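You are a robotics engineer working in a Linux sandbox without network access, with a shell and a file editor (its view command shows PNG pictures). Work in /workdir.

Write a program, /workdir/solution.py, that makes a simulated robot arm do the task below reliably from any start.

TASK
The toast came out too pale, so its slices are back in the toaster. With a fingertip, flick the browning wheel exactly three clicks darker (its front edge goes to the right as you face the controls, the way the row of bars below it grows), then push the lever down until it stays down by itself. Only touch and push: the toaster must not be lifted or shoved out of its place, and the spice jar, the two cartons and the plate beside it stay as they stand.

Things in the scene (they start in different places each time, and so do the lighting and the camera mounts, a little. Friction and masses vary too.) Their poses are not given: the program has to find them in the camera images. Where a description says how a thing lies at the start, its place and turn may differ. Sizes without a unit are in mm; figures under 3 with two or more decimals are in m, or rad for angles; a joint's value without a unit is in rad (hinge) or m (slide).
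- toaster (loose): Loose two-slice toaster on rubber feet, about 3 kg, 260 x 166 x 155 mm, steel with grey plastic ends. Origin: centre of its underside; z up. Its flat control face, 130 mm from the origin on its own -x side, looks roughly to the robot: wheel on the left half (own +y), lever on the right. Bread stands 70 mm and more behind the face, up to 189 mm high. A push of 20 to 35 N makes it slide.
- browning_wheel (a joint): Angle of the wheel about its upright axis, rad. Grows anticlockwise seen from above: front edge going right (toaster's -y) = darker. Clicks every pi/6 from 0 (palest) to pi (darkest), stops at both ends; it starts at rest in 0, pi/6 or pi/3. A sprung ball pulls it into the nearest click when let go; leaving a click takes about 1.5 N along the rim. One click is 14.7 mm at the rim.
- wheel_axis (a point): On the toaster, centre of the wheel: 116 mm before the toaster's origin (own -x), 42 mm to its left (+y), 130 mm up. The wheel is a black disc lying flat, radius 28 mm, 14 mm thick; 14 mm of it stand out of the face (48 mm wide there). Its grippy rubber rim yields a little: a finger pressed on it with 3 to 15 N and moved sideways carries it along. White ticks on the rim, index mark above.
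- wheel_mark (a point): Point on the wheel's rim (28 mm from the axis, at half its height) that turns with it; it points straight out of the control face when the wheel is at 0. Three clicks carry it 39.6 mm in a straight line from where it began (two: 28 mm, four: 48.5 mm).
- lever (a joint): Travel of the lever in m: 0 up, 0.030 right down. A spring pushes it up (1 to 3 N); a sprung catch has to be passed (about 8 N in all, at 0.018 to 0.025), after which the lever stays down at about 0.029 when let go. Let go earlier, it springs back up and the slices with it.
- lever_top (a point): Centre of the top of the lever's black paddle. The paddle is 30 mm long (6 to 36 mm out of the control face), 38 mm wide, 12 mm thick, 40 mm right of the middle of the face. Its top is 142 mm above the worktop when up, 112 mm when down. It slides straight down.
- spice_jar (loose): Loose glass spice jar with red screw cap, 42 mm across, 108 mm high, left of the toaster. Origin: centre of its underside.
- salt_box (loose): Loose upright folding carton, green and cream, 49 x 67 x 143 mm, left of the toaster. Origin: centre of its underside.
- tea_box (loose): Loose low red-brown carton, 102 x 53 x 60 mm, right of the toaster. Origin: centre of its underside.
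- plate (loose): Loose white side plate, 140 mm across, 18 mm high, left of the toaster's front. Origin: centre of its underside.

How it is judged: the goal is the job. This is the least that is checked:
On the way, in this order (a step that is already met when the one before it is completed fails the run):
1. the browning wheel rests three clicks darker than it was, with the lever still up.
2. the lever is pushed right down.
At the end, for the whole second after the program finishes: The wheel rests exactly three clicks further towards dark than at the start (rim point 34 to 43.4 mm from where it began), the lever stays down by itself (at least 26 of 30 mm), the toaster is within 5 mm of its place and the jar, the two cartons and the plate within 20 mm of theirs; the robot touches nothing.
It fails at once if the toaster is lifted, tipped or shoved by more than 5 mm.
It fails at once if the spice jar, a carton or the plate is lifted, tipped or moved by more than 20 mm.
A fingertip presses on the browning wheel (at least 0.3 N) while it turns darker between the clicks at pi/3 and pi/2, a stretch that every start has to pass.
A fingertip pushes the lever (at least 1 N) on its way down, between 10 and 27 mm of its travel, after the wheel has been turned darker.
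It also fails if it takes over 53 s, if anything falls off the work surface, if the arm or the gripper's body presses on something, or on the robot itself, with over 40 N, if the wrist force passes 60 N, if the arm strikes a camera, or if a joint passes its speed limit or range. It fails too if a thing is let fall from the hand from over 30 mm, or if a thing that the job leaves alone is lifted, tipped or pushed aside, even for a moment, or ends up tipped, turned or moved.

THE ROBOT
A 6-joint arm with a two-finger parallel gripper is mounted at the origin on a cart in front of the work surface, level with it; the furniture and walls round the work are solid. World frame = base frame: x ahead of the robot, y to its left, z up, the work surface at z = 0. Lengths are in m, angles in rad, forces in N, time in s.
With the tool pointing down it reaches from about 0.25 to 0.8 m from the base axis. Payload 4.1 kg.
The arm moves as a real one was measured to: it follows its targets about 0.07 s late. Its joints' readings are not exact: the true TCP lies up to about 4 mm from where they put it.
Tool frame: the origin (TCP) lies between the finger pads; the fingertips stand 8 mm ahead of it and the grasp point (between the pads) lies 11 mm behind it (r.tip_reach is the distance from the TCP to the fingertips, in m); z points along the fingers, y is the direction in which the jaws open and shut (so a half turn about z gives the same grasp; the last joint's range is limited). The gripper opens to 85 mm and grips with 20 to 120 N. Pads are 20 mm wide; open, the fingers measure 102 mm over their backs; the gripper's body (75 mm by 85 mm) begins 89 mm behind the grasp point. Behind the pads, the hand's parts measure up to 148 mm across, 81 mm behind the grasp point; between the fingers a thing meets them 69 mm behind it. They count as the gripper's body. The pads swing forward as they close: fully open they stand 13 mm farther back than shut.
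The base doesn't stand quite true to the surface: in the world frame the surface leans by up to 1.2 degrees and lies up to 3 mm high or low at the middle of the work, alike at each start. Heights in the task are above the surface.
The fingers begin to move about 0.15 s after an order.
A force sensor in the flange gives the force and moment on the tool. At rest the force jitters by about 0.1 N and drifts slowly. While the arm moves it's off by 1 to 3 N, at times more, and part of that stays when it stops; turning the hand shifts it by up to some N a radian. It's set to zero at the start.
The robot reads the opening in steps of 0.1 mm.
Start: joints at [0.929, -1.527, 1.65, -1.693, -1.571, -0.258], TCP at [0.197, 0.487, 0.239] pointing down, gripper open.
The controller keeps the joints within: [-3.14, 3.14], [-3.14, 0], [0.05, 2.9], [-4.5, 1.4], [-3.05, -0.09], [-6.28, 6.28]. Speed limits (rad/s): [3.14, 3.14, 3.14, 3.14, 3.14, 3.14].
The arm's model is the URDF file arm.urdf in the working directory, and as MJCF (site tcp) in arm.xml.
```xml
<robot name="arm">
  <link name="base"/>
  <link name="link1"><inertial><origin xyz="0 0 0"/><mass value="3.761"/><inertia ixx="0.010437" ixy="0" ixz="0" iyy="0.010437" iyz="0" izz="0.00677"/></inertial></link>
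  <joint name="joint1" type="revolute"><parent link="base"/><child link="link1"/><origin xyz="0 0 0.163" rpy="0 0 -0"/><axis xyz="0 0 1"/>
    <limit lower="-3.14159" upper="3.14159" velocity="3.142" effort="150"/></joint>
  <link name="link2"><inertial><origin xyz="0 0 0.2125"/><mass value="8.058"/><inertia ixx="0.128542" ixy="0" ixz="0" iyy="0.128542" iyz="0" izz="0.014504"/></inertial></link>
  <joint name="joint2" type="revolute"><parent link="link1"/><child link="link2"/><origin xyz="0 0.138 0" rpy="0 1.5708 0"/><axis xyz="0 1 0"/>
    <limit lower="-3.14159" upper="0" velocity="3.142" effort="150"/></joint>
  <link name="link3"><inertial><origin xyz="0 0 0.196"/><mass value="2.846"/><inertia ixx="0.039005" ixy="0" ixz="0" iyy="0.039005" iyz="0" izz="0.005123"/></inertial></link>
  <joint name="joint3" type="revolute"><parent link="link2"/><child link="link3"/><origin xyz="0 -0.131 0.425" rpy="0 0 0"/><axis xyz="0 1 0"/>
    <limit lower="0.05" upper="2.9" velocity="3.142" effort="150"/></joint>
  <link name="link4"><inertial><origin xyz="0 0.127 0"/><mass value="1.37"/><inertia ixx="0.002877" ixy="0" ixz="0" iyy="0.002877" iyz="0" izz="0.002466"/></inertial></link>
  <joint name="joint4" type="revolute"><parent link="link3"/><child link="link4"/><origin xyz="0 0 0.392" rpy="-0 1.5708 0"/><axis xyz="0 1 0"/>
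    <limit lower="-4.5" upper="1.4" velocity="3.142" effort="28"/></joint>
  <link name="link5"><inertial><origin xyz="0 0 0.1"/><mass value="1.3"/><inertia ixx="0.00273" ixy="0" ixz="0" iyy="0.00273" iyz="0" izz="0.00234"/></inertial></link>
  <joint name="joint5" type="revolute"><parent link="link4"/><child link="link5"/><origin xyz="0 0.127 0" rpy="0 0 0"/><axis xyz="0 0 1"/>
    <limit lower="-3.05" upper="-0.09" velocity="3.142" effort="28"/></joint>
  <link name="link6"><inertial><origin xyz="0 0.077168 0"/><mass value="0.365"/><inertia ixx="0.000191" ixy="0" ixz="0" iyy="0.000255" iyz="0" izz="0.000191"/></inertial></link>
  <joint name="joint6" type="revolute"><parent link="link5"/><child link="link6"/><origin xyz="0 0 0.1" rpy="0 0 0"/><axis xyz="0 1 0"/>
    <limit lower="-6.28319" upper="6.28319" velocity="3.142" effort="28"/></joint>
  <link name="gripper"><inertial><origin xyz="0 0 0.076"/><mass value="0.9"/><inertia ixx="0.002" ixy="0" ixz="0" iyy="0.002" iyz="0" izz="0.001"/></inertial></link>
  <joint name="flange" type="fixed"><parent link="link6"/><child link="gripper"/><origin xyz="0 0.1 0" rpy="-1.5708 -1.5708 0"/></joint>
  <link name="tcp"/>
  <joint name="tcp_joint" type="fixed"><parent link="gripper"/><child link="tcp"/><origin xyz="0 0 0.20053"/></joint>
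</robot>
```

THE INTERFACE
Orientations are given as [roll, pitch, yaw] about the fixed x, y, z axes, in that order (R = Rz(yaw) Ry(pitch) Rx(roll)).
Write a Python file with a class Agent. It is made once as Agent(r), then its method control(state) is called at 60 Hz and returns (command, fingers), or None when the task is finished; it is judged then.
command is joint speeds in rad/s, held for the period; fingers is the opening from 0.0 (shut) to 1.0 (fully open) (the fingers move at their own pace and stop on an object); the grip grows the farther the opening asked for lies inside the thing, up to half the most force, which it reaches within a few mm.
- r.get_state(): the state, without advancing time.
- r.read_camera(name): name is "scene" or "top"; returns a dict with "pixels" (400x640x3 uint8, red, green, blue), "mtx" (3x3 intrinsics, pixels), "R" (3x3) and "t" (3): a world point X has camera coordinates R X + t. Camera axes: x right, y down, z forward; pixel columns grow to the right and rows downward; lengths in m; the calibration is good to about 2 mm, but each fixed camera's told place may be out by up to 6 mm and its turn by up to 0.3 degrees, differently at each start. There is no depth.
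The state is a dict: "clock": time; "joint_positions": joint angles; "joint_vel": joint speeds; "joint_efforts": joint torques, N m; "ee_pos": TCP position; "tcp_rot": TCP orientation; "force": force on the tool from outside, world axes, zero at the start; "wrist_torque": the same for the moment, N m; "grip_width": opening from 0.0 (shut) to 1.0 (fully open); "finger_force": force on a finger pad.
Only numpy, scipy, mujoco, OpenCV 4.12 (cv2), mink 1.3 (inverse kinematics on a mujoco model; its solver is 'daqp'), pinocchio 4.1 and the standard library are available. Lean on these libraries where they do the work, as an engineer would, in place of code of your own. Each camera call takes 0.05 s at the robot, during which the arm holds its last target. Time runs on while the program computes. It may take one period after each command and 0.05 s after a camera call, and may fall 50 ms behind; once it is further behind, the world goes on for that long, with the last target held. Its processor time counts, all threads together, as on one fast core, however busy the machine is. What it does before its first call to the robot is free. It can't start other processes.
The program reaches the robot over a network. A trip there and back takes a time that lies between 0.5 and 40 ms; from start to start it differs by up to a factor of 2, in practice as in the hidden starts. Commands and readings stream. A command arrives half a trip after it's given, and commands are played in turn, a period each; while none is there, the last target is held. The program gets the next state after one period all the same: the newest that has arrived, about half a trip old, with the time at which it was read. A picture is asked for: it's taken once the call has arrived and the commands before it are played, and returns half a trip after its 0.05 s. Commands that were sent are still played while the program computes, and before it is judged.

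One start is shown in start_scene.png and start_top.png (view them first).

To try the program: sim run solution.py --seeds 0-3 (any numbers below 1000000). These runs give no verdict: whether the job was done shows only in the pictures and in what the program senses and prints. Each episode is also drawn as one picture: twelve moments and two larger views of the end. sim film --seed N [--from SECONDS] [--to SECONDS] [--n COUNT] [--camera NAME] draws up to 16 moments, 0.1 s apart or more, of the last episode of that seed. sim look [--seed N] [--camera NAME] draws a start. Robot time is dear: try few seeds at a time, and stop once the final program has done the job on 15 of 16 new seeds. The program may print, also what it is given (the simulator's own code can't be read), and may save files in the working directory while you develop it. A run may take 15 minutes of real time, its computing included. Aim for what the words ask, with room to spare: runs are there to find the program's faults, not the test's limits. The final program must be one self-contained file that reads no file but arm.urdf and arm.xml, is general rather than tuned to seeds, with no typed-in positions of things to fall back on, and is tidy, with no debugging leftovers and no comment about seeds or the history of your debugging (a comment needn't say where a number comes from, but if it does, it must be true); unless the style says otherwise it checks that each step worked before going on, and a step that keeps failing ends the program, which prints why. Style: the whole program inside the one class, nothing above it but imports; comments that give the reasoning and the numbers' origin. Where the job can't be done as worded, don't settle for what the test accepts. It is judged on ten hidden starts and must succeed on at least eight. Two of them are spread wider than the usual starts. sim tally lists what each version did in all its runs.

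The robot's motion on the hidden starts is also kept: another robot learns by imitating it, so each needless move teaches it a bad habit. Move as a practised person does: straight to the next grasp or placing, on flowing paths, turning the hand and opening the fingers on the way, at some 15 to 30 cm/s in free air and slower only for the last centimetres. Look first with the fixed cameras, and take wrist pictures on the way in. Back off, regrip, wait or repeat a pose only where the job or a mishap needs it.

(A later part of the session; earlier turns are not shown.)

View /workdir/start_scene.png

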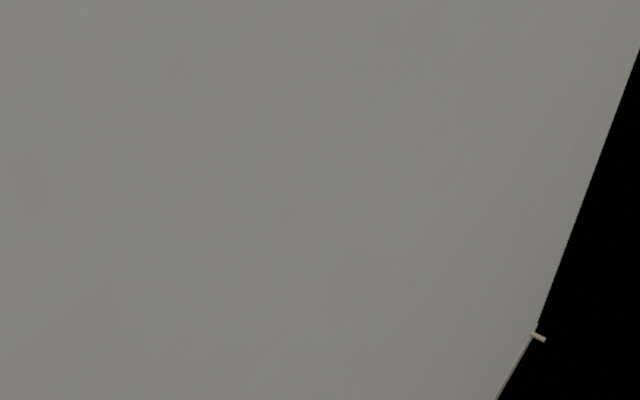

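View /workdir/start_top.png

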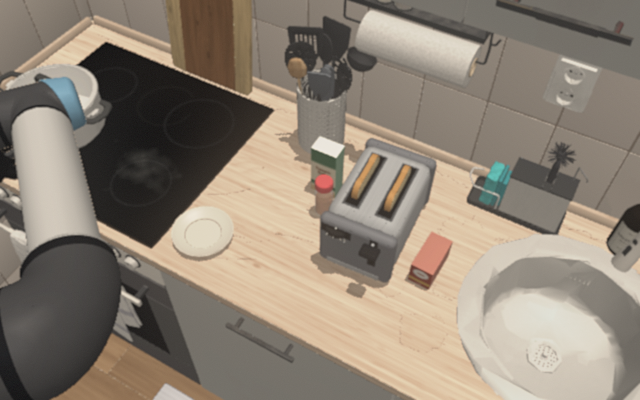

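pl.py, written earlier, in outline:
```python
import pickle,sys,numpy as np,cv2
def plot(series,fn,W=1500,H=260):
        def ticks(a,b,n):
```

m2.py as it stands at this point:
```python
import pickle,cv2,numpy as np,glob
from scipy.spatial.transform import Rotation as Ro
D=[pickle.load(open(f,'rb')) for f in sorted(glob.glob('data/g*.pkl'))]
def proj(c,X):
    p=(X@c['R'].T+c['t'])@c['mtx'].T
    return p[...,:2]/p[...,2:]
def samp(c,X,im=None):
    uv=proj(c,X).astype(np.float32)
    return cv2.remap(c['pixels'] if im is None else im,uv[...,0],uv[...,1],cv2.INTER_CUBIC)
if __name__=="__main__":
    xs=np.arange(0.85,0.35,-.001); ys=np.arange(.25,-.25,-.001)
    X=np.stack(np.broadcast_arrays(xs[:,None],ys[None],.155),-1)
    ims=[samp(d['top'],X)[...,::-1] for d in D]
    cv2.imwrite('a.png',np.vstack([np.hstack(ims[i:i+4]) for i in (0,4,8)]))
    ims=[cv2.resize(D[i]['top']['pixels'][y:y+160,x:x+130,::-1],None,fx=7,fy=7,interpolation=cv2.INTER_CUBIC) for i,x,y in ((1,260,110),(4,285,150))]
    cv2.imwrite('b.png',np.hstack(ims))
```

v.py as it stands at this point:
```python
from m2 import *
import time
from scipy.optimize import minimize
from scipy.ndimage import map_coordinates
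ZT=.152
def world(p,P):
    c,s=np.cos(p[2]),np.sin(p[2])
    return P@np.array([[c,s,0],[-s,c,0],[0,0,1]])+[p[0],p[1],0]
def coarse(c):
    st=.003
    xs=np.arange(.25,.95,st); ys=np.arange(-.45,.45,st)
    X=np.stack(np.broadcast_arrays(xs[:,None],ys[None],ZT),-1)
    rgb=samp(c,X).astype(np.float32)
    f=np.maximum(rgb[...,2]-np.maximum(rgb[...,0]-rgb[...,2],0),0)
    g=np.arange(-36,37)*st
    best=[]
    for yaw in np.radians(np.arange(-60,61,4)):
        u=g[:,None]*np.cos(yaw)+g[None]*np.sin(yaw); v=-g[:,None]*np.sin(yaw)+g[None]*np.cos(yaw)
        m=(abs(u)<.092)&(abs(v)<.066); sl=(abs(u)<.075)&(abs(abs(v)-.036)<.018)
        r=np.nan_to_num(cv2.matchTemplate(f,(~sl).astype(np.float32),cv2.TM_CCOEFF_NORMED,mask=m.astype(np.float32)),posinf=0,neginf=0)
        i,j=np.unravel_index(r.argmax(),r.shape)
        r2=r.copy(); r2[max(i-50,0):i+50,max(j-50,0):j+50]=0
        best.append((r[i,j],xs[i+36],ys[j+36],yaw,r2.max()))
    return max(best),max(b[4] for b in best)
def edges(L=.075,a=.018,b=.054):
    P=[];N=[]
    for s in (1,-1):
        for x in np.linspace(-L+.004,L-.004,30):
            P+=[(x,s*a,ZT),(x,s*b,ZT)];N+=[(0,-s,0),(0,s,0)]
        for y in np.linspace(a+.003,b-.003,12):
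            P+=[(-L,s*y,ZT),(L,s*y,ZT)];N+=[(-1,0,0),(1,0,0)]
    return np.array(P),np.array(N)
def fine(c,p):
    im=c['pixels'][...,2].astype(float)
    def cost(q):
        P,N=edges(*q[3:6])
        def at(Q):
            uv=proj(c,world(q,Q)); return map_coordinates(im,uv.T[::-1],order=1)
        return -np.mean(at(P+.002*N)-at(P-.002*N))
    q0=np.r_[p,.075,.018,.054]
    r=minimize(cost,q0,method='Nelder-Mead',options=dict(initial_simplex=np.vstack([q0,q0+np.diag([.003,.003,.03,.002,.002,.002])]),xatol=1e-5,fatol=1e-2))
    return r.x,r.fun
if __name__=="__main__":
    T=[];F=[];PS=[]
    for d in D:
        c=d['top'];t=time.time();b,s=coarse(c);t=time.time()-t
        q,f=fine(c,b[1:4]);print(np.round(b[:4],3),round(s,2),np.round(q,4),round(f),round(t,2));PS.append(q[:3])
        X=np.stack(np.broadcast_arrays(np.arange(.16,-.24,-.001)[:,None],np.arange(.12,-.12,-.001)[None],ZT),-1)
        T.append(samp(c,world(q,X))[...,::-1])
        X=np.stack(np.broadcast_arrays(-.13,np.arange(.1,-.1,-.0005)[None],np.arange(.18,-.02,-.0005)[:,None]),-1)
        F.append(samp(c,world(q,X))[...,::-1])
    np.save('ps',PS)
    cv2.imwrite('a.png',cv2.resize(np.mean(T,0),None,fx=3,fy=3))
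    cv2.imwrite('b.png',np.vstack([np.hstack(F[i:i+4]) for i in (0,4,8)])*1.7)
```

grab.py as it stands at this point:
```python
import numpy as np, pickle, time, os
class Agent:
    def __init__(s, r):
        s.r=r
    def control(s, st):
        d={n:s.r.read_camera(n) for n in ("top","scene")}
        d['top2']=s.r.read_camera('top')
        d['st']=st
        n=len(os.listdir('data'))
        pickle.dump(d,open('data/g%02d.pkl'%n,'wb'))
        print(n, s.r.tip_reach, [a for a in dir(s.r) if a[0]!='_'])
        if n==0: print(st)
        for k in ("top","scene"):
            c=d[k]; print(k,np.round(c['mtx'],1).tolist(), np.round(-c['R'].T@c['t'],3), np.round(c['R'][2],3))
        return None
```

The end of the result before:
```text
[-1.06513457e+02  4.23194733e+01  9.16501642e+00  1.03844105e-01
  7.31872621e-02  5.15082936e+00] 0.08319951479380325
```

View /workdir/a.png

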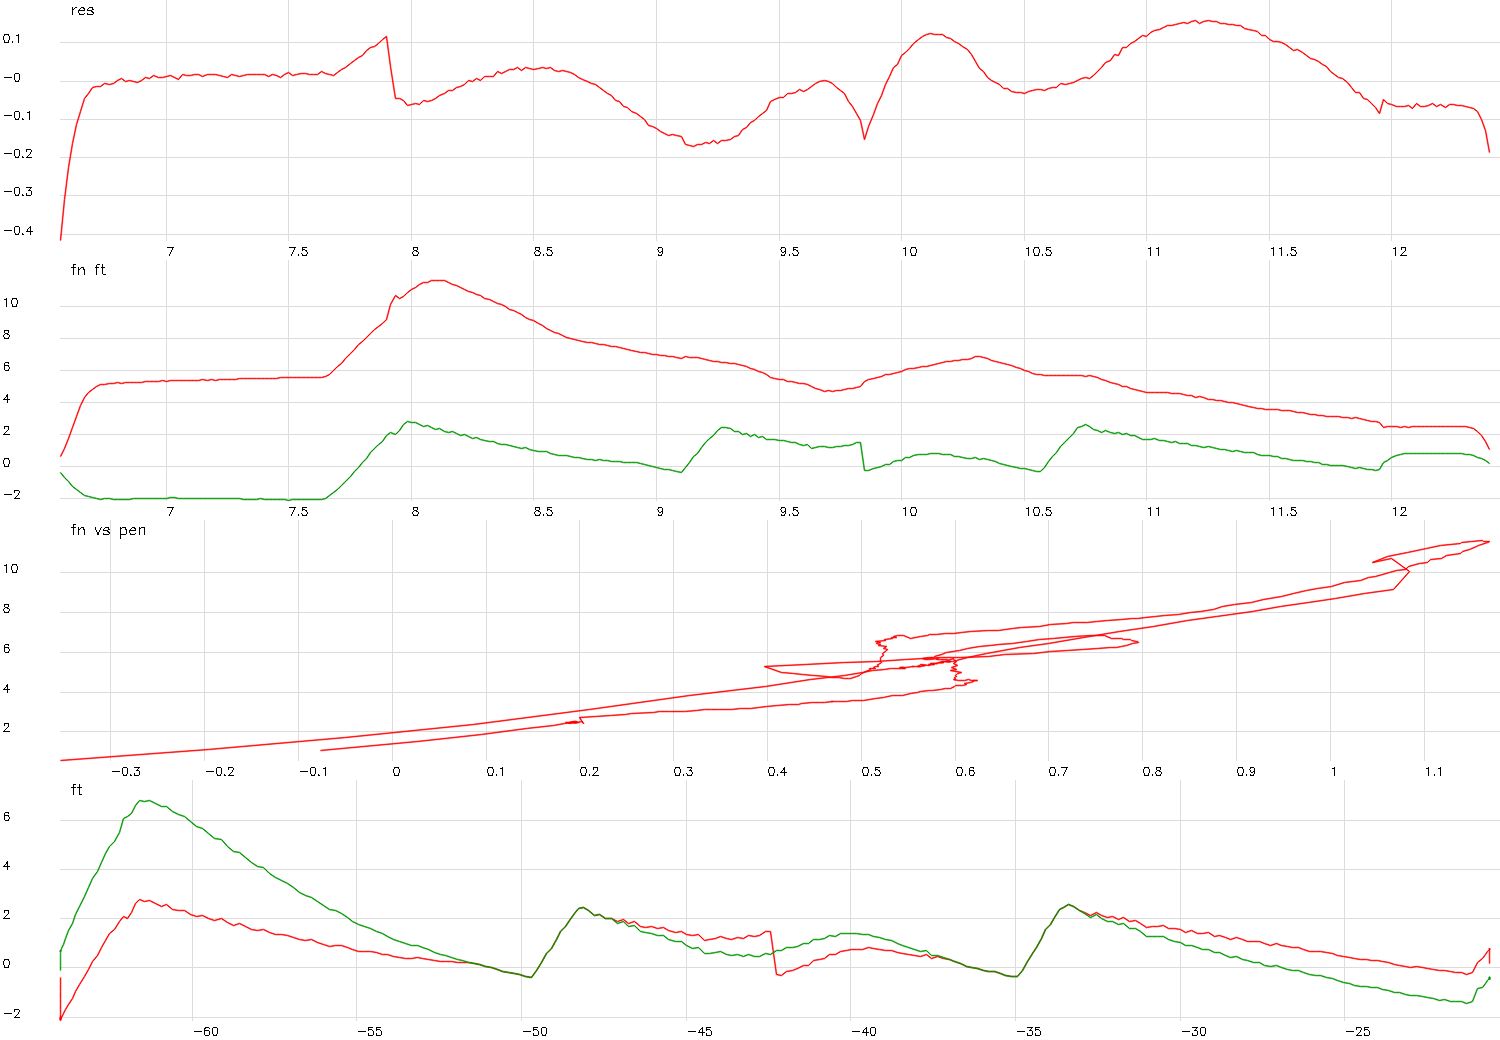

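```bash
cd /workdir; cat > solution.py <<'E'
import cv2
import mujoco
import numpy as np
from scipy.interpolate import BPoly
from scipy.ndimage import map_coordinates
from scipy.optimize import minimize
from scipy.spatial.transform import Rotation, Slerp


class Agent:
    """Rolls the toaster's browning wheel three clicks darker, then latches its lever.

    The top camera finds the toaster to about a centimetre (the scene camera's view is
    blocked). The rest is done by feel: the fingertips roll the wheel along like a rack,
    its rim tells where the wheel really is, and its clicks are counted as they are felt.

    Positions are in the toaster's frame as the camera sees it (x into the control face,
    y to the left, z up). "The tip" is the middle of the fingertips' edge nearest the face.
    """

    class Failure(Exception):
        """A step did not work; the message says why."""

    DT = 1 / 60

    # The toaster, from the task's description.
    AXIS = np.array([-0.116, 0.042])
    RADIUS = 0.028
    AXIS_DEPTH = 0.014                  # of the wheel's axis behind the face
    CLICK = RADIUS * np.pi / 6          # along the rim
    CLICKS_WANTED = 3
    LEVER_Y, LEVER_TOP, LEVER_TRAVEL = -0.040, 0.142, 0.030
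    BREAD_TOP = 0.189

    # The two bread slots' outline, measured in rectified pictures from the top camera.
    SLOT_Z, SLOT_END, SLOT_INNER, SLOT_OUTER = 0.156, 0.0776, 0.0179, 0.0544

    # The hand points down, leaning away from the toaster so that only its tips can touch.
    LEAN = np.radians(12)
    PAD_WIDTH = 0.020
    # Fingers a little apart make a longer rack, so the stroke stays near the rim's crest.
    OPENING = 0.1
    # The tip goes near the bottom of the rim (123 to 137 mm): if it is too low the fingers'
    # sides still meet the rim, if too high nothing does.
    STROKE_Z = 0.125

    # Contact model, fitted to a slow stroke over the wheel.
    RACK_INNER, RACK_OUTER = 0.0050, 0.0095     # each finger's face, from the jaws' middle
    RIM_YIELD = 0.00056                 # m per square root of a newton
    ARM_YIELD = 0.00008                 # m/N between the commanded and the measured tip
    MOMENT_ARM = 0.3085                 # from the tip to the point the moment is taken about
    PRESS = 6.5                         # N: carries the rim, a third of what slides the toaster

    CREEP = 0.02                        # m/s; 0.1 s of delay then overshoots by 2 mm, or 10 N
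    STANDOFF = 0.018                    # covers the camera's and the arm's errors together

    def __init__(self, r):
        self.r = r
        self.model = mujoco.MjModel.from_xml_path("arm.xml")
        self.data = mujoco.MjData(self.model)
        self.steps = self.job()

    def control(self, state):
        self.state = state
        try:
            speeds = next(self.steps, None)
        except self.Failure as why:
            print("Stopped:", why)
            return None
        return None if speeds is None else (speeds, self.OPENING)

    def job(self):
        """The whole task, as a generator of joint speeds."""
        x, y, yaw = self.find_toaster()
        self.origin = np.array([x, y, 0.0])
        self.frame = Rotation.from_euler("z", yaw)
        self.working = self.frame * Rotation.from_euler("xy", [np.pi, -self.LEAN])
        self.tip_offset = np.array([self.PAD_WIDTH / 2, 0.0, self.r.tip_reach])

        self.q = np.array(self.state["joint_positions"])
        tcp, self.attitude = self.forward(self.q)
        self.target = self.tip_from_tcp(tcp, self.attitude)

        yield from self.turn_wheel()
        yield from self.latch_lever()
        print("Done: three clicks felt, and the lever stayed down.")

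    # ------------------------------------------------------------------ seeing

    def find_toaster(self):
        """The toaster's x, y and yaw in the world, from the two slots in its top."""
        for _ in range(3):
            camera = self.r.read_camera("top")
            pose, match = self.match_slots(camera)
            # The slots correlate at 0.7 to 0.95, anything else in the kitchen below 0.5.
            if match > 0.55:
                return self.fit_slot_edges(camera, pose)
        raise self.Failure("the toaster's slots are not to be seen in the top camera")

    @staticmethod
    def project(camera, points):
        pixels = (points @ camera["R"].T + camera["t"]) @ camera["mtx"].T
        return pixels[..., :2] / pixels[..., 2:]

    def match_slots(self, camera):
        """Coarse pose: correlate a drawing of the slots with a plan view at their height."""
        red, _, blue = cv2.split(camera["pixels"].astype(np.float32))
        # Bright on steel; dark both in the black slots and on the orange bread in them.
        steel = cv2.GaussianBlur(np.clip(2 * blue - red, 0, blue), (0, 0), 1)
        cell, half = 0.005, 22
        xs, ys = np.arange(0.25, 0.95, cell), np.arange(-0.45, 0.45, cell)     # the arm's reach
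        plane = np.stack(np.broadcast_arrays(xs[:, None], ys, self.SLOT_Z), -1)
        plan = cv2.remap(steel, self.project(camera, plane).astype(np.float32), None,
                         cv2.INTER_LINEAR, borderMode=cv2.BORDER_REFLECT)

        dx, dy = cell * np.mgrid[-half:half + 1, -half:half + 1]
        found = []
        # The control face looks roughly to the robot, which settles which end is which.
        for yaw in np.radians(np.arange(-72, 73, 6)):
            along = abs(dx * np.cos(yaw) + dy * np.sin(yaw))
            across = abs(dy * np.cos(yaw) - dx * np.sin(yaw))
            top = (along < self.SLOT_END + 0.014) & (across < self.SLOT_OUTER + 0.012)
            slots = (along < self.SLOT_END) & (across > self.SLOT_INNER) & (across < self.SLOT_OUTER)
            match = cv2.matchTemplate(plan, np.float32(~slots), cv2.TM_CCOEFF_NORMED,
                                      mask=np.float32(top))
            _, best, _, (j, i) = cv2.minMaxLoc(np.nan_to_num(match, posinf=0, neginf=0))
            found.append((best, xs[i + half], ys[j + half], yaw))
        best, *pose = max(found)
        return np.array(pose), best

    def fit_slot_edges(self, camera, pose):
        """Fine pose: the greatest step in brightness across the slots' outline."""
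        outline = []                    # x, y and the normal towards the steel
        for side in (1, -1):
            for x in np.linspace(-1, 1, 30) * (self.SLOT_END - 0.004):
                outline += [(x, side * self.SLOT_INNER, 0, -side), (x, side * self.SLOT_OUTER, 0, side)]
            for y in side * np.linspace(self.SLOT_INNER + 0.003, self.SLOT_OUTER - 0.003, 12):
                outline += [(self.SLOT_END, y, 1, 0), (-self.SLOT_END, y, -1, 0)]
        points = np.insert(np.array(outline)[:, :2], 2, self.SLOT_Z, axis=1)
        normals = np.insert(np.array(outline)[:, 2:], 2, 0.0, axis=1)

        # Leave out what the slices hide, each taken as a 126 x 22 mm block amid its slot.
        eye = -camera["R"].T @ camera["t"] - [pose[0], pose[1], 0]
        rays = Rotation.from_euler("z", -pose[2]).apply(eye) - points
        rise = np.linspace(0, self.BREAD_TOP - self.SLOT_Z, 12)[:, None, None]
        sight = abs(points + rise * rays / rays[:, 2:])
        middle = (self.SLOT_INNER + self.SLOT_OUTER) / 2
        seen = ~((sight[..., 0] < 0.063) & (abs(sight[..., 1] - middle) < 0.011)).any(0)
        points, normals = points[seen], normals[seen]

        blue = camera["pixels"][..., 2].astype(float)

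        def brightness(pose, local):
            world = Rotation.from_euler("z", pose[2]).apply(local) + [pose[0], pose[1], 0]
            return map_coordinates(blue, self.project(camera, world).T[::-1], order=1).mean()

        for reach in (0.004, 0.002):    # two pixels to catch the edges, then one to fix them
            inside, outside = points - reach * normals, points + reach * normals
            simplex = np.vstack([pose, pose + np.diag([reach, reach, 10 * reach])])
            pose = minimize(lambda p: brightness(p, inside) - brightness(p, outside), pose,
                            method="Nelder-Mead",
                            options={"initial_simplex": simplex, "xatol": 1e-4, "fatol": 0.1}).x
        return pose

    # ------------------------------------------------------------------ moving and feeling

    def forward(self, q):
        self.data.qpos[:] = q
        mujoco.mj_kinematics(self.model, self.data)
        mujoco.mj_comPos(self.model, self.data)
        site = self.data.site("tcp")
        return site.xpos.copy(), Rotation.from_matrix(site.xmat.reshape(3, 3))

    def tip_from_tcp(self, tcp, attitude):
        return self.frame.apply(tcp + attitude.apply(self.tip_offset) - self.origin, inverse=True)

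    def tip(self):
        """Where the joints' readings put the tip; it trails the target by about 0.1 s."""
        return self.tip_from_tcp(self.state["ee_pos"], self.working)

    def command(self, target):
        """Joint speeds that take the commanded tip to the target within one period."""
        self.target = np.array(target)
        goal = self.origin + self.frame.apply(self.target) - self.attitude.apply(self.tip_offset)
        tcp, attitude = self.forward(self.q)
        jacobian = np.zeros((6, 6))
        mujoco.mj_jacSite(self.model, self.data, jacobian[:3], jacobian[3:], self.model.site("tcp").id)
        error = np.r_[goal - tcp, (self.attitude * attitude.inv()).as_rotvec()]
        speeds = np.linalg.solve(jacobian, error) / self.DT
        speeds /= max(1.0, abs(speeds).max() / 2.5)     # the joints' limit is 3.14 rad/s
        self.q += speeds * self.DT
        return speeds

    def glide(self, corners, speed, end_speed):
        """Follow the Bezier curve that the corners span, turning the hand on the way."""
        curve = BPoly(np.array([self.target, *corners])[:, None], [0, 1])(np.linspace(0, 1, 400))
        lengths = np.r_[0, np.cumsum(np.linalg.norm(np.diff(curve, axis=0), axis=1))]
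        turn = Slerp([0, 1], Rotation.concatenate([self.attitude, self.working]))
        done = v = 0.0
        while done < lengths[-1]:
            # Speed up at 0.8 m/s^2. Braking fades out, so that it isn't felt as a touch.
            left = lengths[-1] - done
            v = min(v + 0.8 * self.DT, speed, end_speed + left / 0.16)
            done += v * self.DT
            share = min(done / (0.9 * lengths[-1]), 1.0)
            self.attitude = turn(np.sin(share * np.pi / 2) ** 2)
            yield self.command([np.interp(done, lengths, c) for c in curve.T])

    def load(self):
        """Force on the tip, not zeroed: across the fingers (x, y) and upwards (z).

        The moment is some fifteen times less noisy than the force, so x and y come from it.
        """
        moment = self.working.apply(self.state["wrist_torque"], inverse=True)
        return np.array([moment[1] / self.MOMENT_ARM, moment[0] / self.MOMENT_ARM,
                         self.state["force"][2]])

    def feel_along(self, direction, speed, distance, threshold):
        """Move straight on until something is felt. Returns the free load, or None."""
        loads = []
        for _ in range(int(distance / speed / self.DT)):
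            loads.append(self.load())
            if len(loads) > 4:
                free = np.median(loads[-20:-3], axis=0)
                if np.linalg.norm((loads[-1] - free)[:2]) > threshold:
                    return free
            yield self.command(self.target + np.multiply(direction, speed * self.DT))
        return None

    # ------------------------------------------------------------------ the wheel

    def spoke(self, tip, axis):
        """From the wheel's axis to the nearest point of the two fingers' faces: x and y."""
        x, y = tip[0] - axis[0], tip[1] - axis[1]
        return x, y - np.copysign(np.clip(abs(y), self.RACK_INNER, self.RACK_OUTER), y)

    def rim_normal(self, tip):
        spoke = np.array(self.spoke(tip, self.axis))
        return spoke / np.linalg.norm(spoke)

    def dent(self, tip, axis):
        """How deep the tip is in the rim and how deep in the face; negative when clear."""
        return self.RADIUS - np.hypot(*self.spoke(tip, axis)), tip[0] - axis[0] + self.AXIS_DEPTH

    def update_axis(self, tip, force):
        """Keep, of all the places the wheel's axis may be in, the one that best explains the touch."""
        expected = np.maximum(np.maximum(*self.dent(tip, self.places)), 0)
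        felt = self.RIM_YIELD * np.sqrt(max(force - 0.2, 0))
        # The model is good to 0.15 mm, but neighbouring samples share their error: 0.3 mm.
        self.misfit += ((expected - np.float32(felt)) / 0.0003) ** 2
        i, j = np.unravel_index(self.misfit.argmin(), self.misfit.shape)
        self.axis = np.array([self.places[0][i, 0], self.places[1][0, j]], float)

    def stroke_start(self, clicks):
        """Where to meet the rim so that a stroke of so many clicks is centred on its crest."""
        angle = max(clicks * self.CLICK / 2 - self.RACK_OUTER, 0) / self.RADIUS
        return np.array([self.axis[0] - self.RADIUS * np.cos(angle),
                         self.axis[1] + self.RADIUS * np.sin(angle) + self.RACK_OUTER, self.STROKE_Z])

    def turn_wheel(self):
        """Three clicks in one stroke; a further stroke only if the rim runs out first."""
        dx = np.arange(-0.022, 0.022, 0.0001, dtype=np.float32)[:, None]
        dy = np.arange(-0.022, 0.022, 0.00025, dtype=np.float32)[None]
        self.places = (dx + np.float32(self.AXIS[0]), dy + np.float32(self.AXIS[1]))
        self.misfit = (dx ** 2 + dy ** 2) / 0.005 ** 2      # the camera is out by some 5 mm
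        self.axis = self.AXIS

        # Stay high over the things beside the toaster, and come in square to its face.
        start = self.stroke_start(self.CLICKS_WANTED) - [self.STANDOFF, 0, 0]
        yield from self.glide([start + [-0.09, 0.04, 0.09], start + [-0.05, 0, 0], start], 0.28, self.CREEP)

        left = self.CLICKS_WANTED
        for _ in range(3):
            free = yield from self.feel_along([1, 0, 0], self.CREEP, self.STANDOFF + 0.025, 0.6)
            if free is None:
                raise self.Failure("the fingers met nothing where the wheel was seen")
            left -= yield from self.stroke(left, free)
            if left == 0:
                return
            start = self.stroke_start(left) - [0.008, 0, 0]
            yield from self.glide([self.off_rim(0.015), start - [0.015, 0, 0], start], 0.12, self.CREEP)
        raise self.Failure(f"the wheel is still {left} click(s) short after three strokes")

    def off_rim(self, distance):
        """A point straight out from the rim: leaving that way doesn't turn the wheel."""
        return self.target + distance * np.r_[self.rim_normal(self.target), 0]

    def stroke(self, wanted, free):
        """Roll the rim to the right under a steady press. Returns the clicks felt.

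        The rim's drag falls slowly between clicks and jumps by 3 N within 1.5 mm as the
        ball goes through a notch. Such a jump is counted as a click.
        """
        press_depth = self.RIM_YIELD * np.sqrt(self.PRESS) + self.ARM_YIELD * self.PRESS
        clicks, speed, last_tip = 0, 0.0, self.tip()[:2]
        rolled = 0.0                    # rim carried along since the last click
        drags = []
        for _ in range(int(8 / self.DT)):
            tip, force = self.tip()[:2], (self.load() - free)[:2]
            self.update_axis(tip, np.linalg.norm(force))

            # The gap between the fingers is bridged here: it would put a false jump in the drag.
            side = tip[1] - self.axis[1]
            normal = self.rim_normal(tip) if abs(side) > self.RACK_OUTER else np.array([-1.0, 0.0])
            tangent = np.array([-normal[1], normal[0]])
            in_rim, in_face = self.dent(tip, self.axis)
            if in_rim > in_face and force @ normal > 1.5:
                rolled += (tip - last_tip) @ tangent
            last_tip = tip
            drag = -force @ tangent
            drags.append((rolled, drag))
            jump = drag - min(d for at, d in drags if at >= rolled - 0.002)
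            self.trace = (rolled, drag, jump, force @ normal, *self.axis, clicks)
            if jump > 1.4 and rolled > 0.6 * self.CLICK:
                clicks, rolled, drags = clicks + 1, 0.0, []
                # The face cuts the rim off 60 degrees from its crest; stop short of that.
                if clicks == wanted or np.arcsin(-normal[1]) + np.pi / 6 > np.radians(54):
                    return clicks
            if rolled > 1.45 * self.CLICK or np.linalg.norm(force) > 22:
                break

            # Start gently while the rim's slope is still uncertain, and ease into the last click.
            to_go = (wanted - clicks) * self.CLICK - rolled
            speed = min(speed + 0.06 * self.DT, 0.035, 0.010 + max(to_go, 0) / 0.25)
            in_rim, in_face = self.dent(self.target, self.axis)
            normal = self.rim_normal(self.target) if in_rim > in_face else np.array([-1.0, 0.0])
            outwards = np.clip(0.5 * (max(in_rim, in_face) - press_depth), -0.0003, 0.0006)
            step = speed * self.DT * np.array([-normal[1], normal[0]]) + outwards * normal
            yield self.command(self.target + np.r_[step, 0])

        yield from self.glide([self.off_rim(0.03)], 0.1, self.CREEP)
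        raise self.Failure(f"the wheel jammed or slipped after {clicks} click(s) of a stroke")

    # ------------------------------------------------------------------ the lever

    def latch_lever(self):
        """Hop from the wheel onto the paddle and push it down until it stays there."""
        x = self.axis[0] - self.AXIS_DEPTH - 0.010
        y = self.axis[1] - self.AXIS[1] + self.LEVER_Y
        touch_z = self.LEVER_TOP + self.PAD_WIDTH * np.sin(self.LEAN)
        above = np.array([x, y, touch_z + 0.012])
        away = self.off_rim(0.015)
        yield from self.glide([away, away + [0, 0, 0.055], above + [0, 0, 0.025], above], 0.16, 0.03)
        for i in range(200):
            if self.tip()[2] < touch_z - 0.022 and self.load()[2] > 20: break
            yield self.command(self.target - [0, 0, (0.03 if self.target[2] > touch_z - 0.024 else 0.012) * self.DT])
        yield from self.glide([above], 0.1, 0.02)
E
cat > devtail.py <<'E'

import pickle, os, time
class Agent(Base):
    def __init__(s,r):
        super().__init__(r); s.log=[]; s.trace=None; s.cam=None; s.cpu=[]
    def match_slots(s,c):
        s.cam=c; r=super().match_slots(c); print('match %.2f'%r[1]); return r
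    def control(s,st):
        s.trace=None; t=time.process_time()
        o=super().control(st); s.cpu.append(time.process_time()-t)
        g=s.steps; names=[]
        while g is not None and g.gi_frame is not None: names.append(g.gi_code.co_name); g=g.gi_yieldfrom
        s.log.append(dict(ph='/'.join(names[1:]),t=st['clock'],tip=s.tip(),cmd=s.target.copy(),load=s.load(),F=s.frame.apply(st['force'],inverse=True),tr=s.trace,q=st['joint_positions']))
        if o is None:
            n='%d_%04d'%(time.time(),int(abs(s.origin[1])*1e4))
            pickle.dump(dict(log=s.log,cam=s.cam,end=s.r.read_camera('top'),axis=s.axis,O=s.origin,yaw=s.frame.as_rotvec()[2]),open('logs/%s.pkl'%n,'wb'))
            print(n,'pose',s.origin[:2].round(3),'yaw %.0f'%np.degrees(s.frame.as_rotvec()[2]),'axis err mm',((s.axis-s.AXIS)*1e3).round(1),'cpu ms %.1f'%(1e3*np.percentile(s.cpu,99)))
        return o
E
cat > mk.sh <<'E'
sed 's/^class Agent:/class Base:/' solution.py | cat - devtail.py > dev.py
E
cat > pl2.py <<'E'
from pl import plot
import pickle,sys,glob,numpy as np,cv2
fs=sorted(glob.glob('logs/*.pkl'))[-int(sys.argv[1]):]
if len(sys.argv)>2: fs=[fs[int(i)] for i in sys.argv[2:]]
cols=[]
for f in fs:
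    L=pickle.load(open(f,'rb'))['log']; g=lambda k:np.array([l[k] for l in L]); ph=g('ph'); t=g('t')
    tr=np.array([l['tr'] for l in L if l['tr'] is not None]); k=np.array([l['tr'] is not None for l in L])
    lv=np.char.startswith(ph,'latch')
    S=[(f,t,g('load').T),('drag jump fn',t[k],tr[:,1:4].T),('axis, rolled',t[k],[tr[:,4]*1e3+116,tr[:,5]*1e3-42,tr[:,0]*1e3])]
    if lv.any():
        ld=g('load'); ld=ld-np.median(ld[np.char.endswith(ph,'feel_along')&~lv],axis=0)
        S+=[('lever t',t[lv],ld[lv].T),('lever z',-g('tip')[lv,2]*1e3,ld[lv].T),('lever z zoom',-g('tip')[lv,2]*1e3,np.clip(ld[lv].T,-2,3))]
    else: S+=S
    plot(S,'a.png',W=2000//max(2,len(fs)),H=220); cols.append(cv2.imread('a.png'))
cv2.imwrite('a.png',np.hstack(cols))
E
mkdir -p logs; sh mk.sh; sim run dev.py --seeds 0-2; python3 pl2.py 3
```

View /workdir/a.png

```text
seed 0: ran (9.7 s, 0.28 s of it while the program computed)
  peaks (forces smoothed over 0.04 s; joint_speed as a share of its limit): {'wrist_N': 23.94, 'joint_speed': 0.24}
  printed:
    match 0.93
    Done: three clicks felt, and the lever stayed down.
    1799223670_0490 pose [ 0.661 -0.049] yaw 1 axis err mm [-5.   3.3] cpu ms 2.9
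seed 1: ran (10.42 s, 0.25 s of it while the program computed)
  peaks (forces smoothed over 0.04 s; joint_speed as a share of its limit): {'wrist_N': 25.64, 'joint_speed': 0.29}
  printed:
    match 0.87
    Done: three clicks felt, and the lever stayed down.
    1799223671_0777 pose [0.645 0.078] yaw 32 axis err mm [ 3.  -6.5] cpu ms 3.1
seed 2: ran (9.22 s, 0.28 s of it while the program computed)
  peaks (forces smoothed over 0.04 s; joint_speed as a share of its limit): {'wrist_N': 25.04, 'joint_speed': 0.29}
  printed:
    match 0.87
    Done: three clicks felt, and the lever stayed down.
    1799223670_0372 pose [0.606 0.037] yaw -13 axis err mm [-7.2 -1. ] cpu ms 2.9
seed 0 drawn, picture: /workdir/pics/film_17_0.png
seed 1 drawn, picture: /workdir/pics/film_17_1.png
seed 2 drawn, picture: /workdir/pics/film_17_2.png
3 run
```

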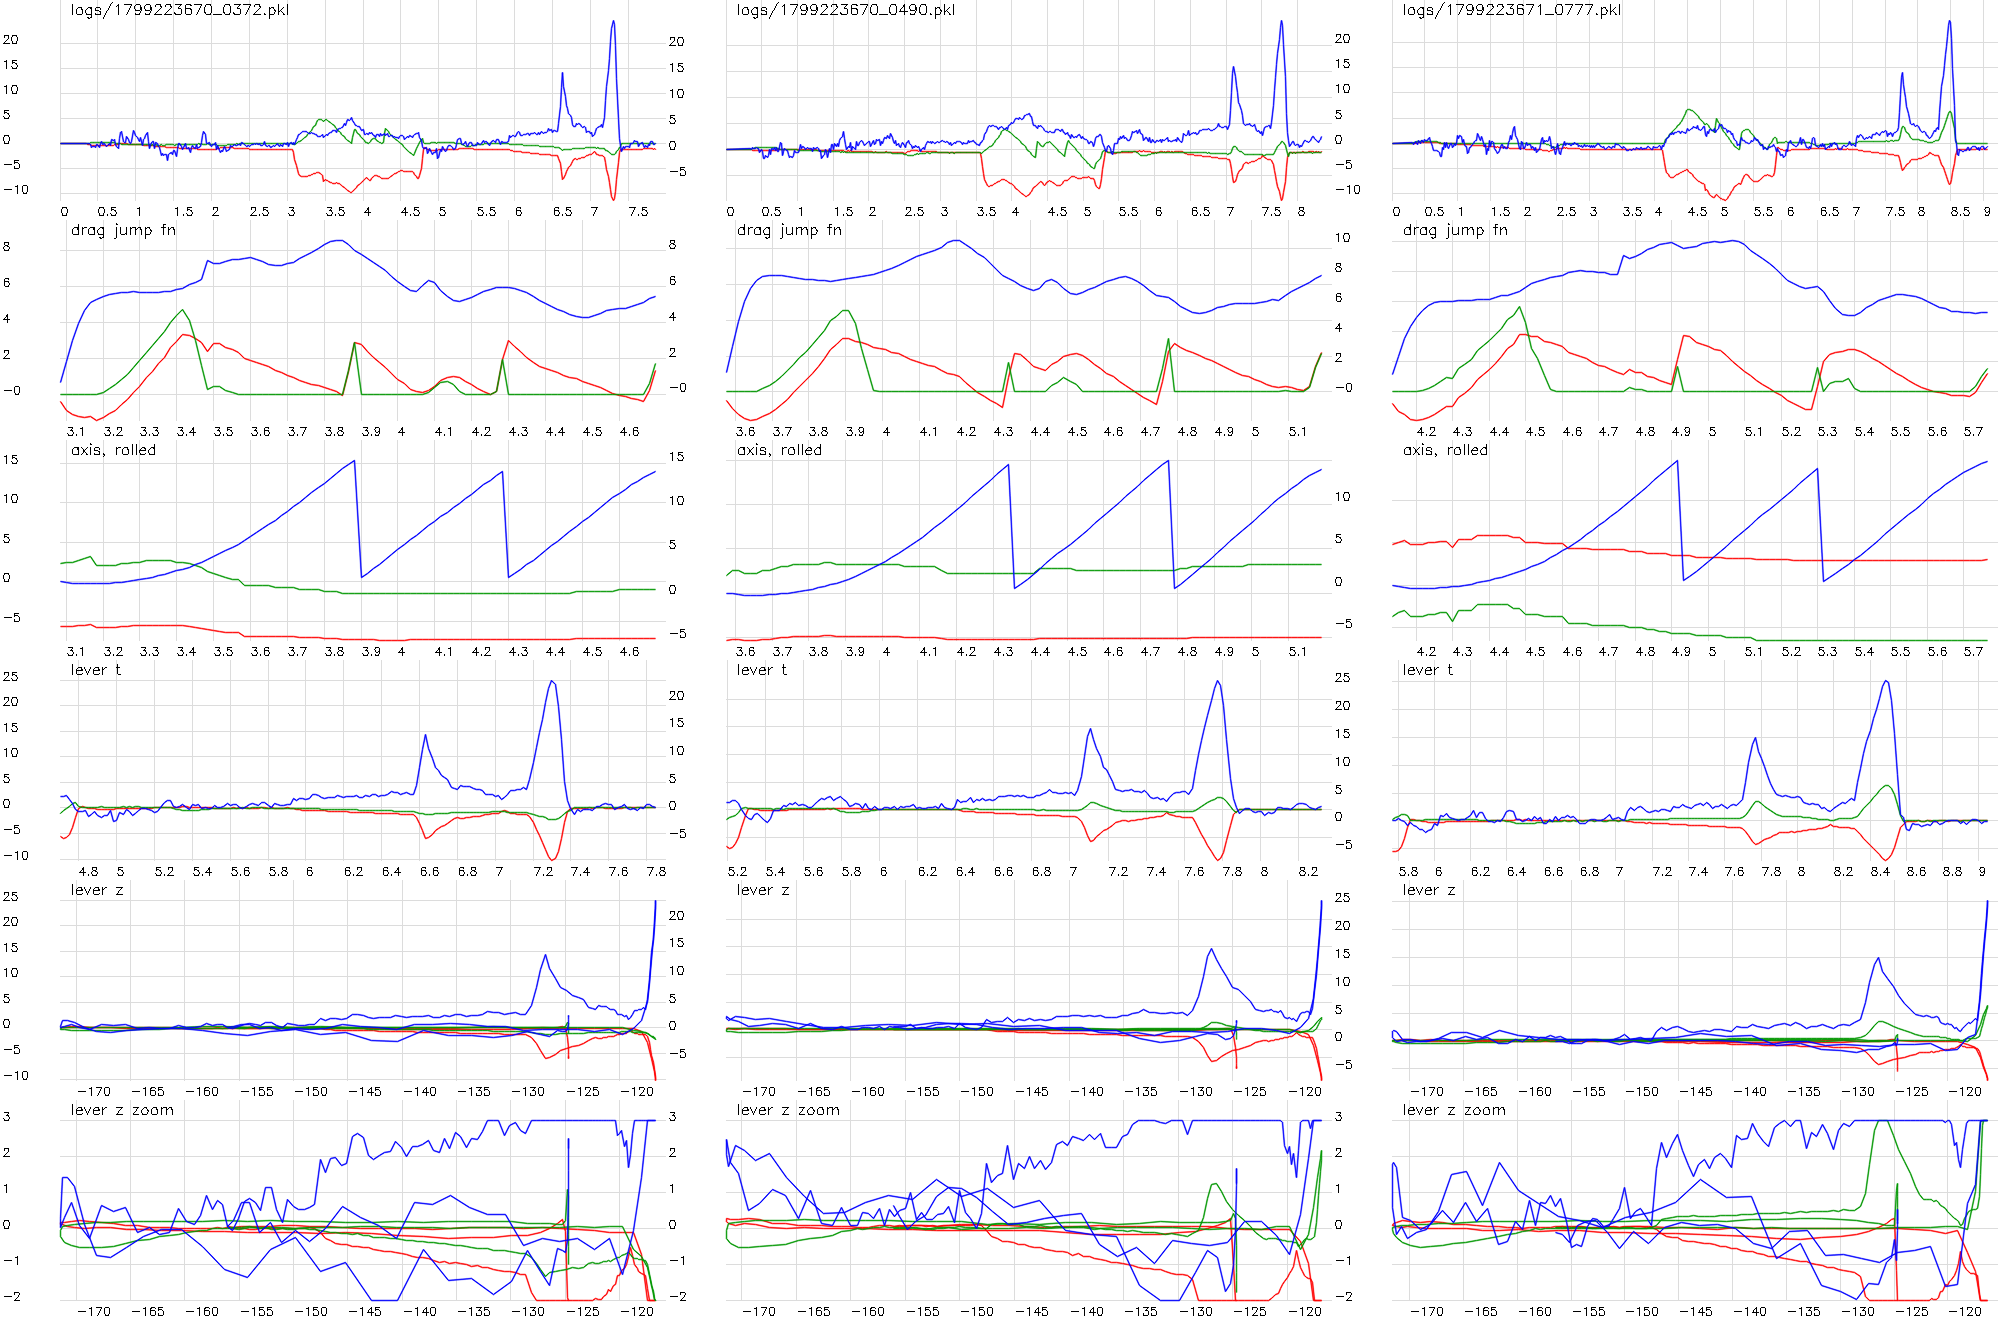

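```bash
cd /workdir; python3 - <<'E'
s=open('solution.py').read()
s=s[:s.index('    def latch_lever')]+'''    def latch_lever(self):
        """Hop from the wheel onto the paddle and push it down until it stays there."""
        # Placed by the wheel as it was felt. The fingers go 10 to 30 mm before the face,
        # and as the hand leans, their edge farthest from the face touches first.
        top = self.LEVER_TOP + self.PAD_WIDTH * np.sin(self.LEAN)
        above = np.array([self.axis[0] - self.AXIS_DEPTH - 0.010,
                          self.axis[1] - self.AXIS[1] + self.LEVER_Y, top + 0.012])
        away = self.off_rim(0.015)
        yield from self.glide([away, away + [0, 0, 0.055], above + [0, 0, 0.018], above], 0.18, self.PUSH)

        for _ in range(2):
            free = self.load()
            bottom = yield from self.push_lever(top, free)
            # A lever that hasn't latched follows the fingers up and keeps loading them.
            followed = 0.0
            for speeds in self.glide([above], 0.1, 0.01):
                if bottom is not None and 0.012 < self.tip()[2] - bottom < 0.026:
                    followed = max(followed, np.linalg.norm((self.load() - free)[:2]))
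                yield speeds
            if bottom is not None and followed < 0.55:
                return
        raise self.Failure("the lever did not stay down after two pushes")

    def push_lever(self, top, free):
        """Push through the catch to the end stop. Returns the stop's height, or None."""
        bottom, catch = top - self.LEVER_TRAVEL, None
        while self.target[2] > bottom - 0.008:
            z, force = self.tip()[2], (self.load() - free)[2]
            # The spring gives up to 3 N; 6 N is felt first at the catch, 10 mm above the stop.
            if catch is None and force > 6 and z < top - 0.011:
                catch, bottom = z, z - 0.010
            elif force > 25 or (catch is not None and force > 6 and z < catch - 0.008):
                return z
            # The stop is hard, so meet it slowly.
            speed = min(self.PUSH, 0.010 + max(self.target[2] - bottom, 0) / 0.15)
            yield self.command(self.target - [0, 0, speed * self.DT])
        return None
'''
s=s.replace('''    STANDOFF = 0.018 ''','''    PUSH = 0.05                         # m/s on the lever, which gives way
    STANDOFF = 0.018 ''')
s=s.replace("if jump > 1.4 and rolled > 0.6 * self.CLICK:","if jump > 1.3 and rolled > 0.7 * self.CLICK:")
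s=s.replace('''    def match_slots(self, camera):''','''    def behind_bread(self, x, y, sight):
        """Whether the slices hide these points of the toaster's top, seen from direction `sight`."""
        # Each slice is taken as a 126 x 22 mm block in the middle of its slot.
        middle = (self.SLOT_INNER + self.SLOT_OUTER) / 2
        steps = np.linspace(0, self.BREAD_TOP - self.SLOT_Z, 12) / sight[2]
        return np.any([(abs(x + s * sight[0]) < 0.063) & (abs(abs(y + s * sight[1]) - middle) < 0.011)
                       for s in steps], axis=0)

    def match_slots(self, camera):''')
a=s.index("            along = abs(dx"); b=s.index("            match = cv2.match")
s=s[:a]+'''            x, y = dx * np.cos(yaw) + dy * np.sin(yaw), dy * np.cos(yaw) - dx * np.sin(yaw)
            top = (abs(x) < self.SLOT_END + 0.014) & (abs(y) < self.SLOT_OUTER + 0.012)
            slots = (abs(x) < self.SLOT_END) & (abs(y) > self.SLOT_INNER) & (abs(y) < self.SLOT_OUTER)
            sight = Rotation.from_euler("z", -yaw).apply(-camera["R"][2])
            top &= slots | ~self.behind_bread(x, y, sight)
'''+s[b:]
a=s.index("        # Leave out what the slices"); b=s.index("        points, normals = points[seen]")
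s=s[:a]+'''        eye = -camera["R"].T @ camera["t"] - [pose[0], pose[1], self.SLOT_Z]
        sight = Rotation.from_euler("z", -pose[2]).apply(eye)
        seen = ~self.behind_bread(points[:, 0], points[:, 1], sight)
'''+s[b:]
open('solution.py','w').write(s)
E
cat > vt.py <<'E'
from m2 import *
from solution import Agent
from scipy.interpolate import BPoly
a=Agent(None); ims=[]
for d in D:
    c=d['top']; p,m=a.match_slots(c); q=a.fit_slot_edges(c,p)
    c2=dict(c); im=c['pixels'].copy(); u=a.project(c,np.r_[q[:2],.15]).astype(int); cv2.circle(im,tuple(u),75,(235,215,185),-1); c2['pixels']=im
    print(round(m,2),'without toaster',round(a.match_slots(c2)[1],2),q.round(4),((q-p)*[1e3,1e3,57]).round(1))
    T=Ro.from_euler('z',q[2])
    X=np.stack(np.broadcast_arrays(np.arange(.12,-.2,-.001)[:,None],np.arange(.12,-.12,-.001)[None],a.SLOT_Z),-1)
    im=cv2.resize(samp(c,X@T.as_matrix().T+[q[0],q[1],0])[...,::-1],None,fx=1.5,fy=1.5)
    for k in(1,-1): cv2.rectangle(im,(int((120+k*17.9)*1.5),int(42.4*1.5)),(int((120+k*54.4)*1.5),int(197.6*1.5)),(0,255,0))
    ims.append(im)
cv2.imwrite('b.png',np.vstack([np.hstack(ims[i:i+6]) for i in (0,6)]))
p0=np.array([-.1405,.02,.125]); aw=p0+.015*np.array([-.9,-.43,0]); ab=np.array([-.14,-.04,.158])
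print((BPoly(np.array([p0,aw,aw+[0,0,.055],ab+[0,0,.018],ab])[:,None],[0,1])(np.linspace(0,1,11))*1e3).round())
E
python3 vt.py
```

View /workdir/b.png

```text
0.91 without toaster 0.47 [ 0.6062  0.0373 -0.232 ] [ 1.2 -2.7 -1.3]
0.87 without toaster 0.48 [0.6449 0.0777 0.5582] [-0.1 -2.3  2. ]
0.92 without toaster 0.46 [ 0.6247  0.022  -0.6394] [-0.3  2.  -0.6]
0.94 without toaster 0.44 [ 0.6612 -0.0491  0.0183] [1.2 0.9 1. ]
0.89 without toaster 0.45 [ 0.6032 -0.0372  0.3176] [-1.8 -2.2  0.2]
0.93 without toaster 0.44 [ 0.6259 -0.0402 -0.4059] [ 0.9 -0.2  0.7]
0.9 without toaster 0.48 [0.6074 0.0384 0.2464] [-2.6 -1.6  2.1]
0.89 without toaster 0.44 [ 0.6135 -0.0333  0.2751] [ 3.5  1.7 -2.2]
0.92 without toaster 0.45 [0.5766 0.0839 0.2146] [ 1.6 -1.1  0.3]
0.93 without toaster 0.48 [ 0.6965 -0.0302 -0.3985] [ 1.5 -0.2  1.2]
0.92 without toaster 0.5 [0.6298 0.0589 0.1044] [-0.2 -1.1 -0. ]
0.9 without toaster 0.45 [ 0.5723  0.0258 -0.1152] [ 2.3  0.8 -0.6]
[[-140.   20.  125.]
 [-145.   18.  128.]
 [-148.   15.  135.]
 [-150.   11.  144.]
 [-150.    5.  153.]
 [-149.   -3.  160.]
 [-147.  -12.  166.]
 [-145.  -21.  168.]
 [-143.  -30.  168.]
 [-141.  -37.  164.]
 [-140.  -40.  158.]]
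```

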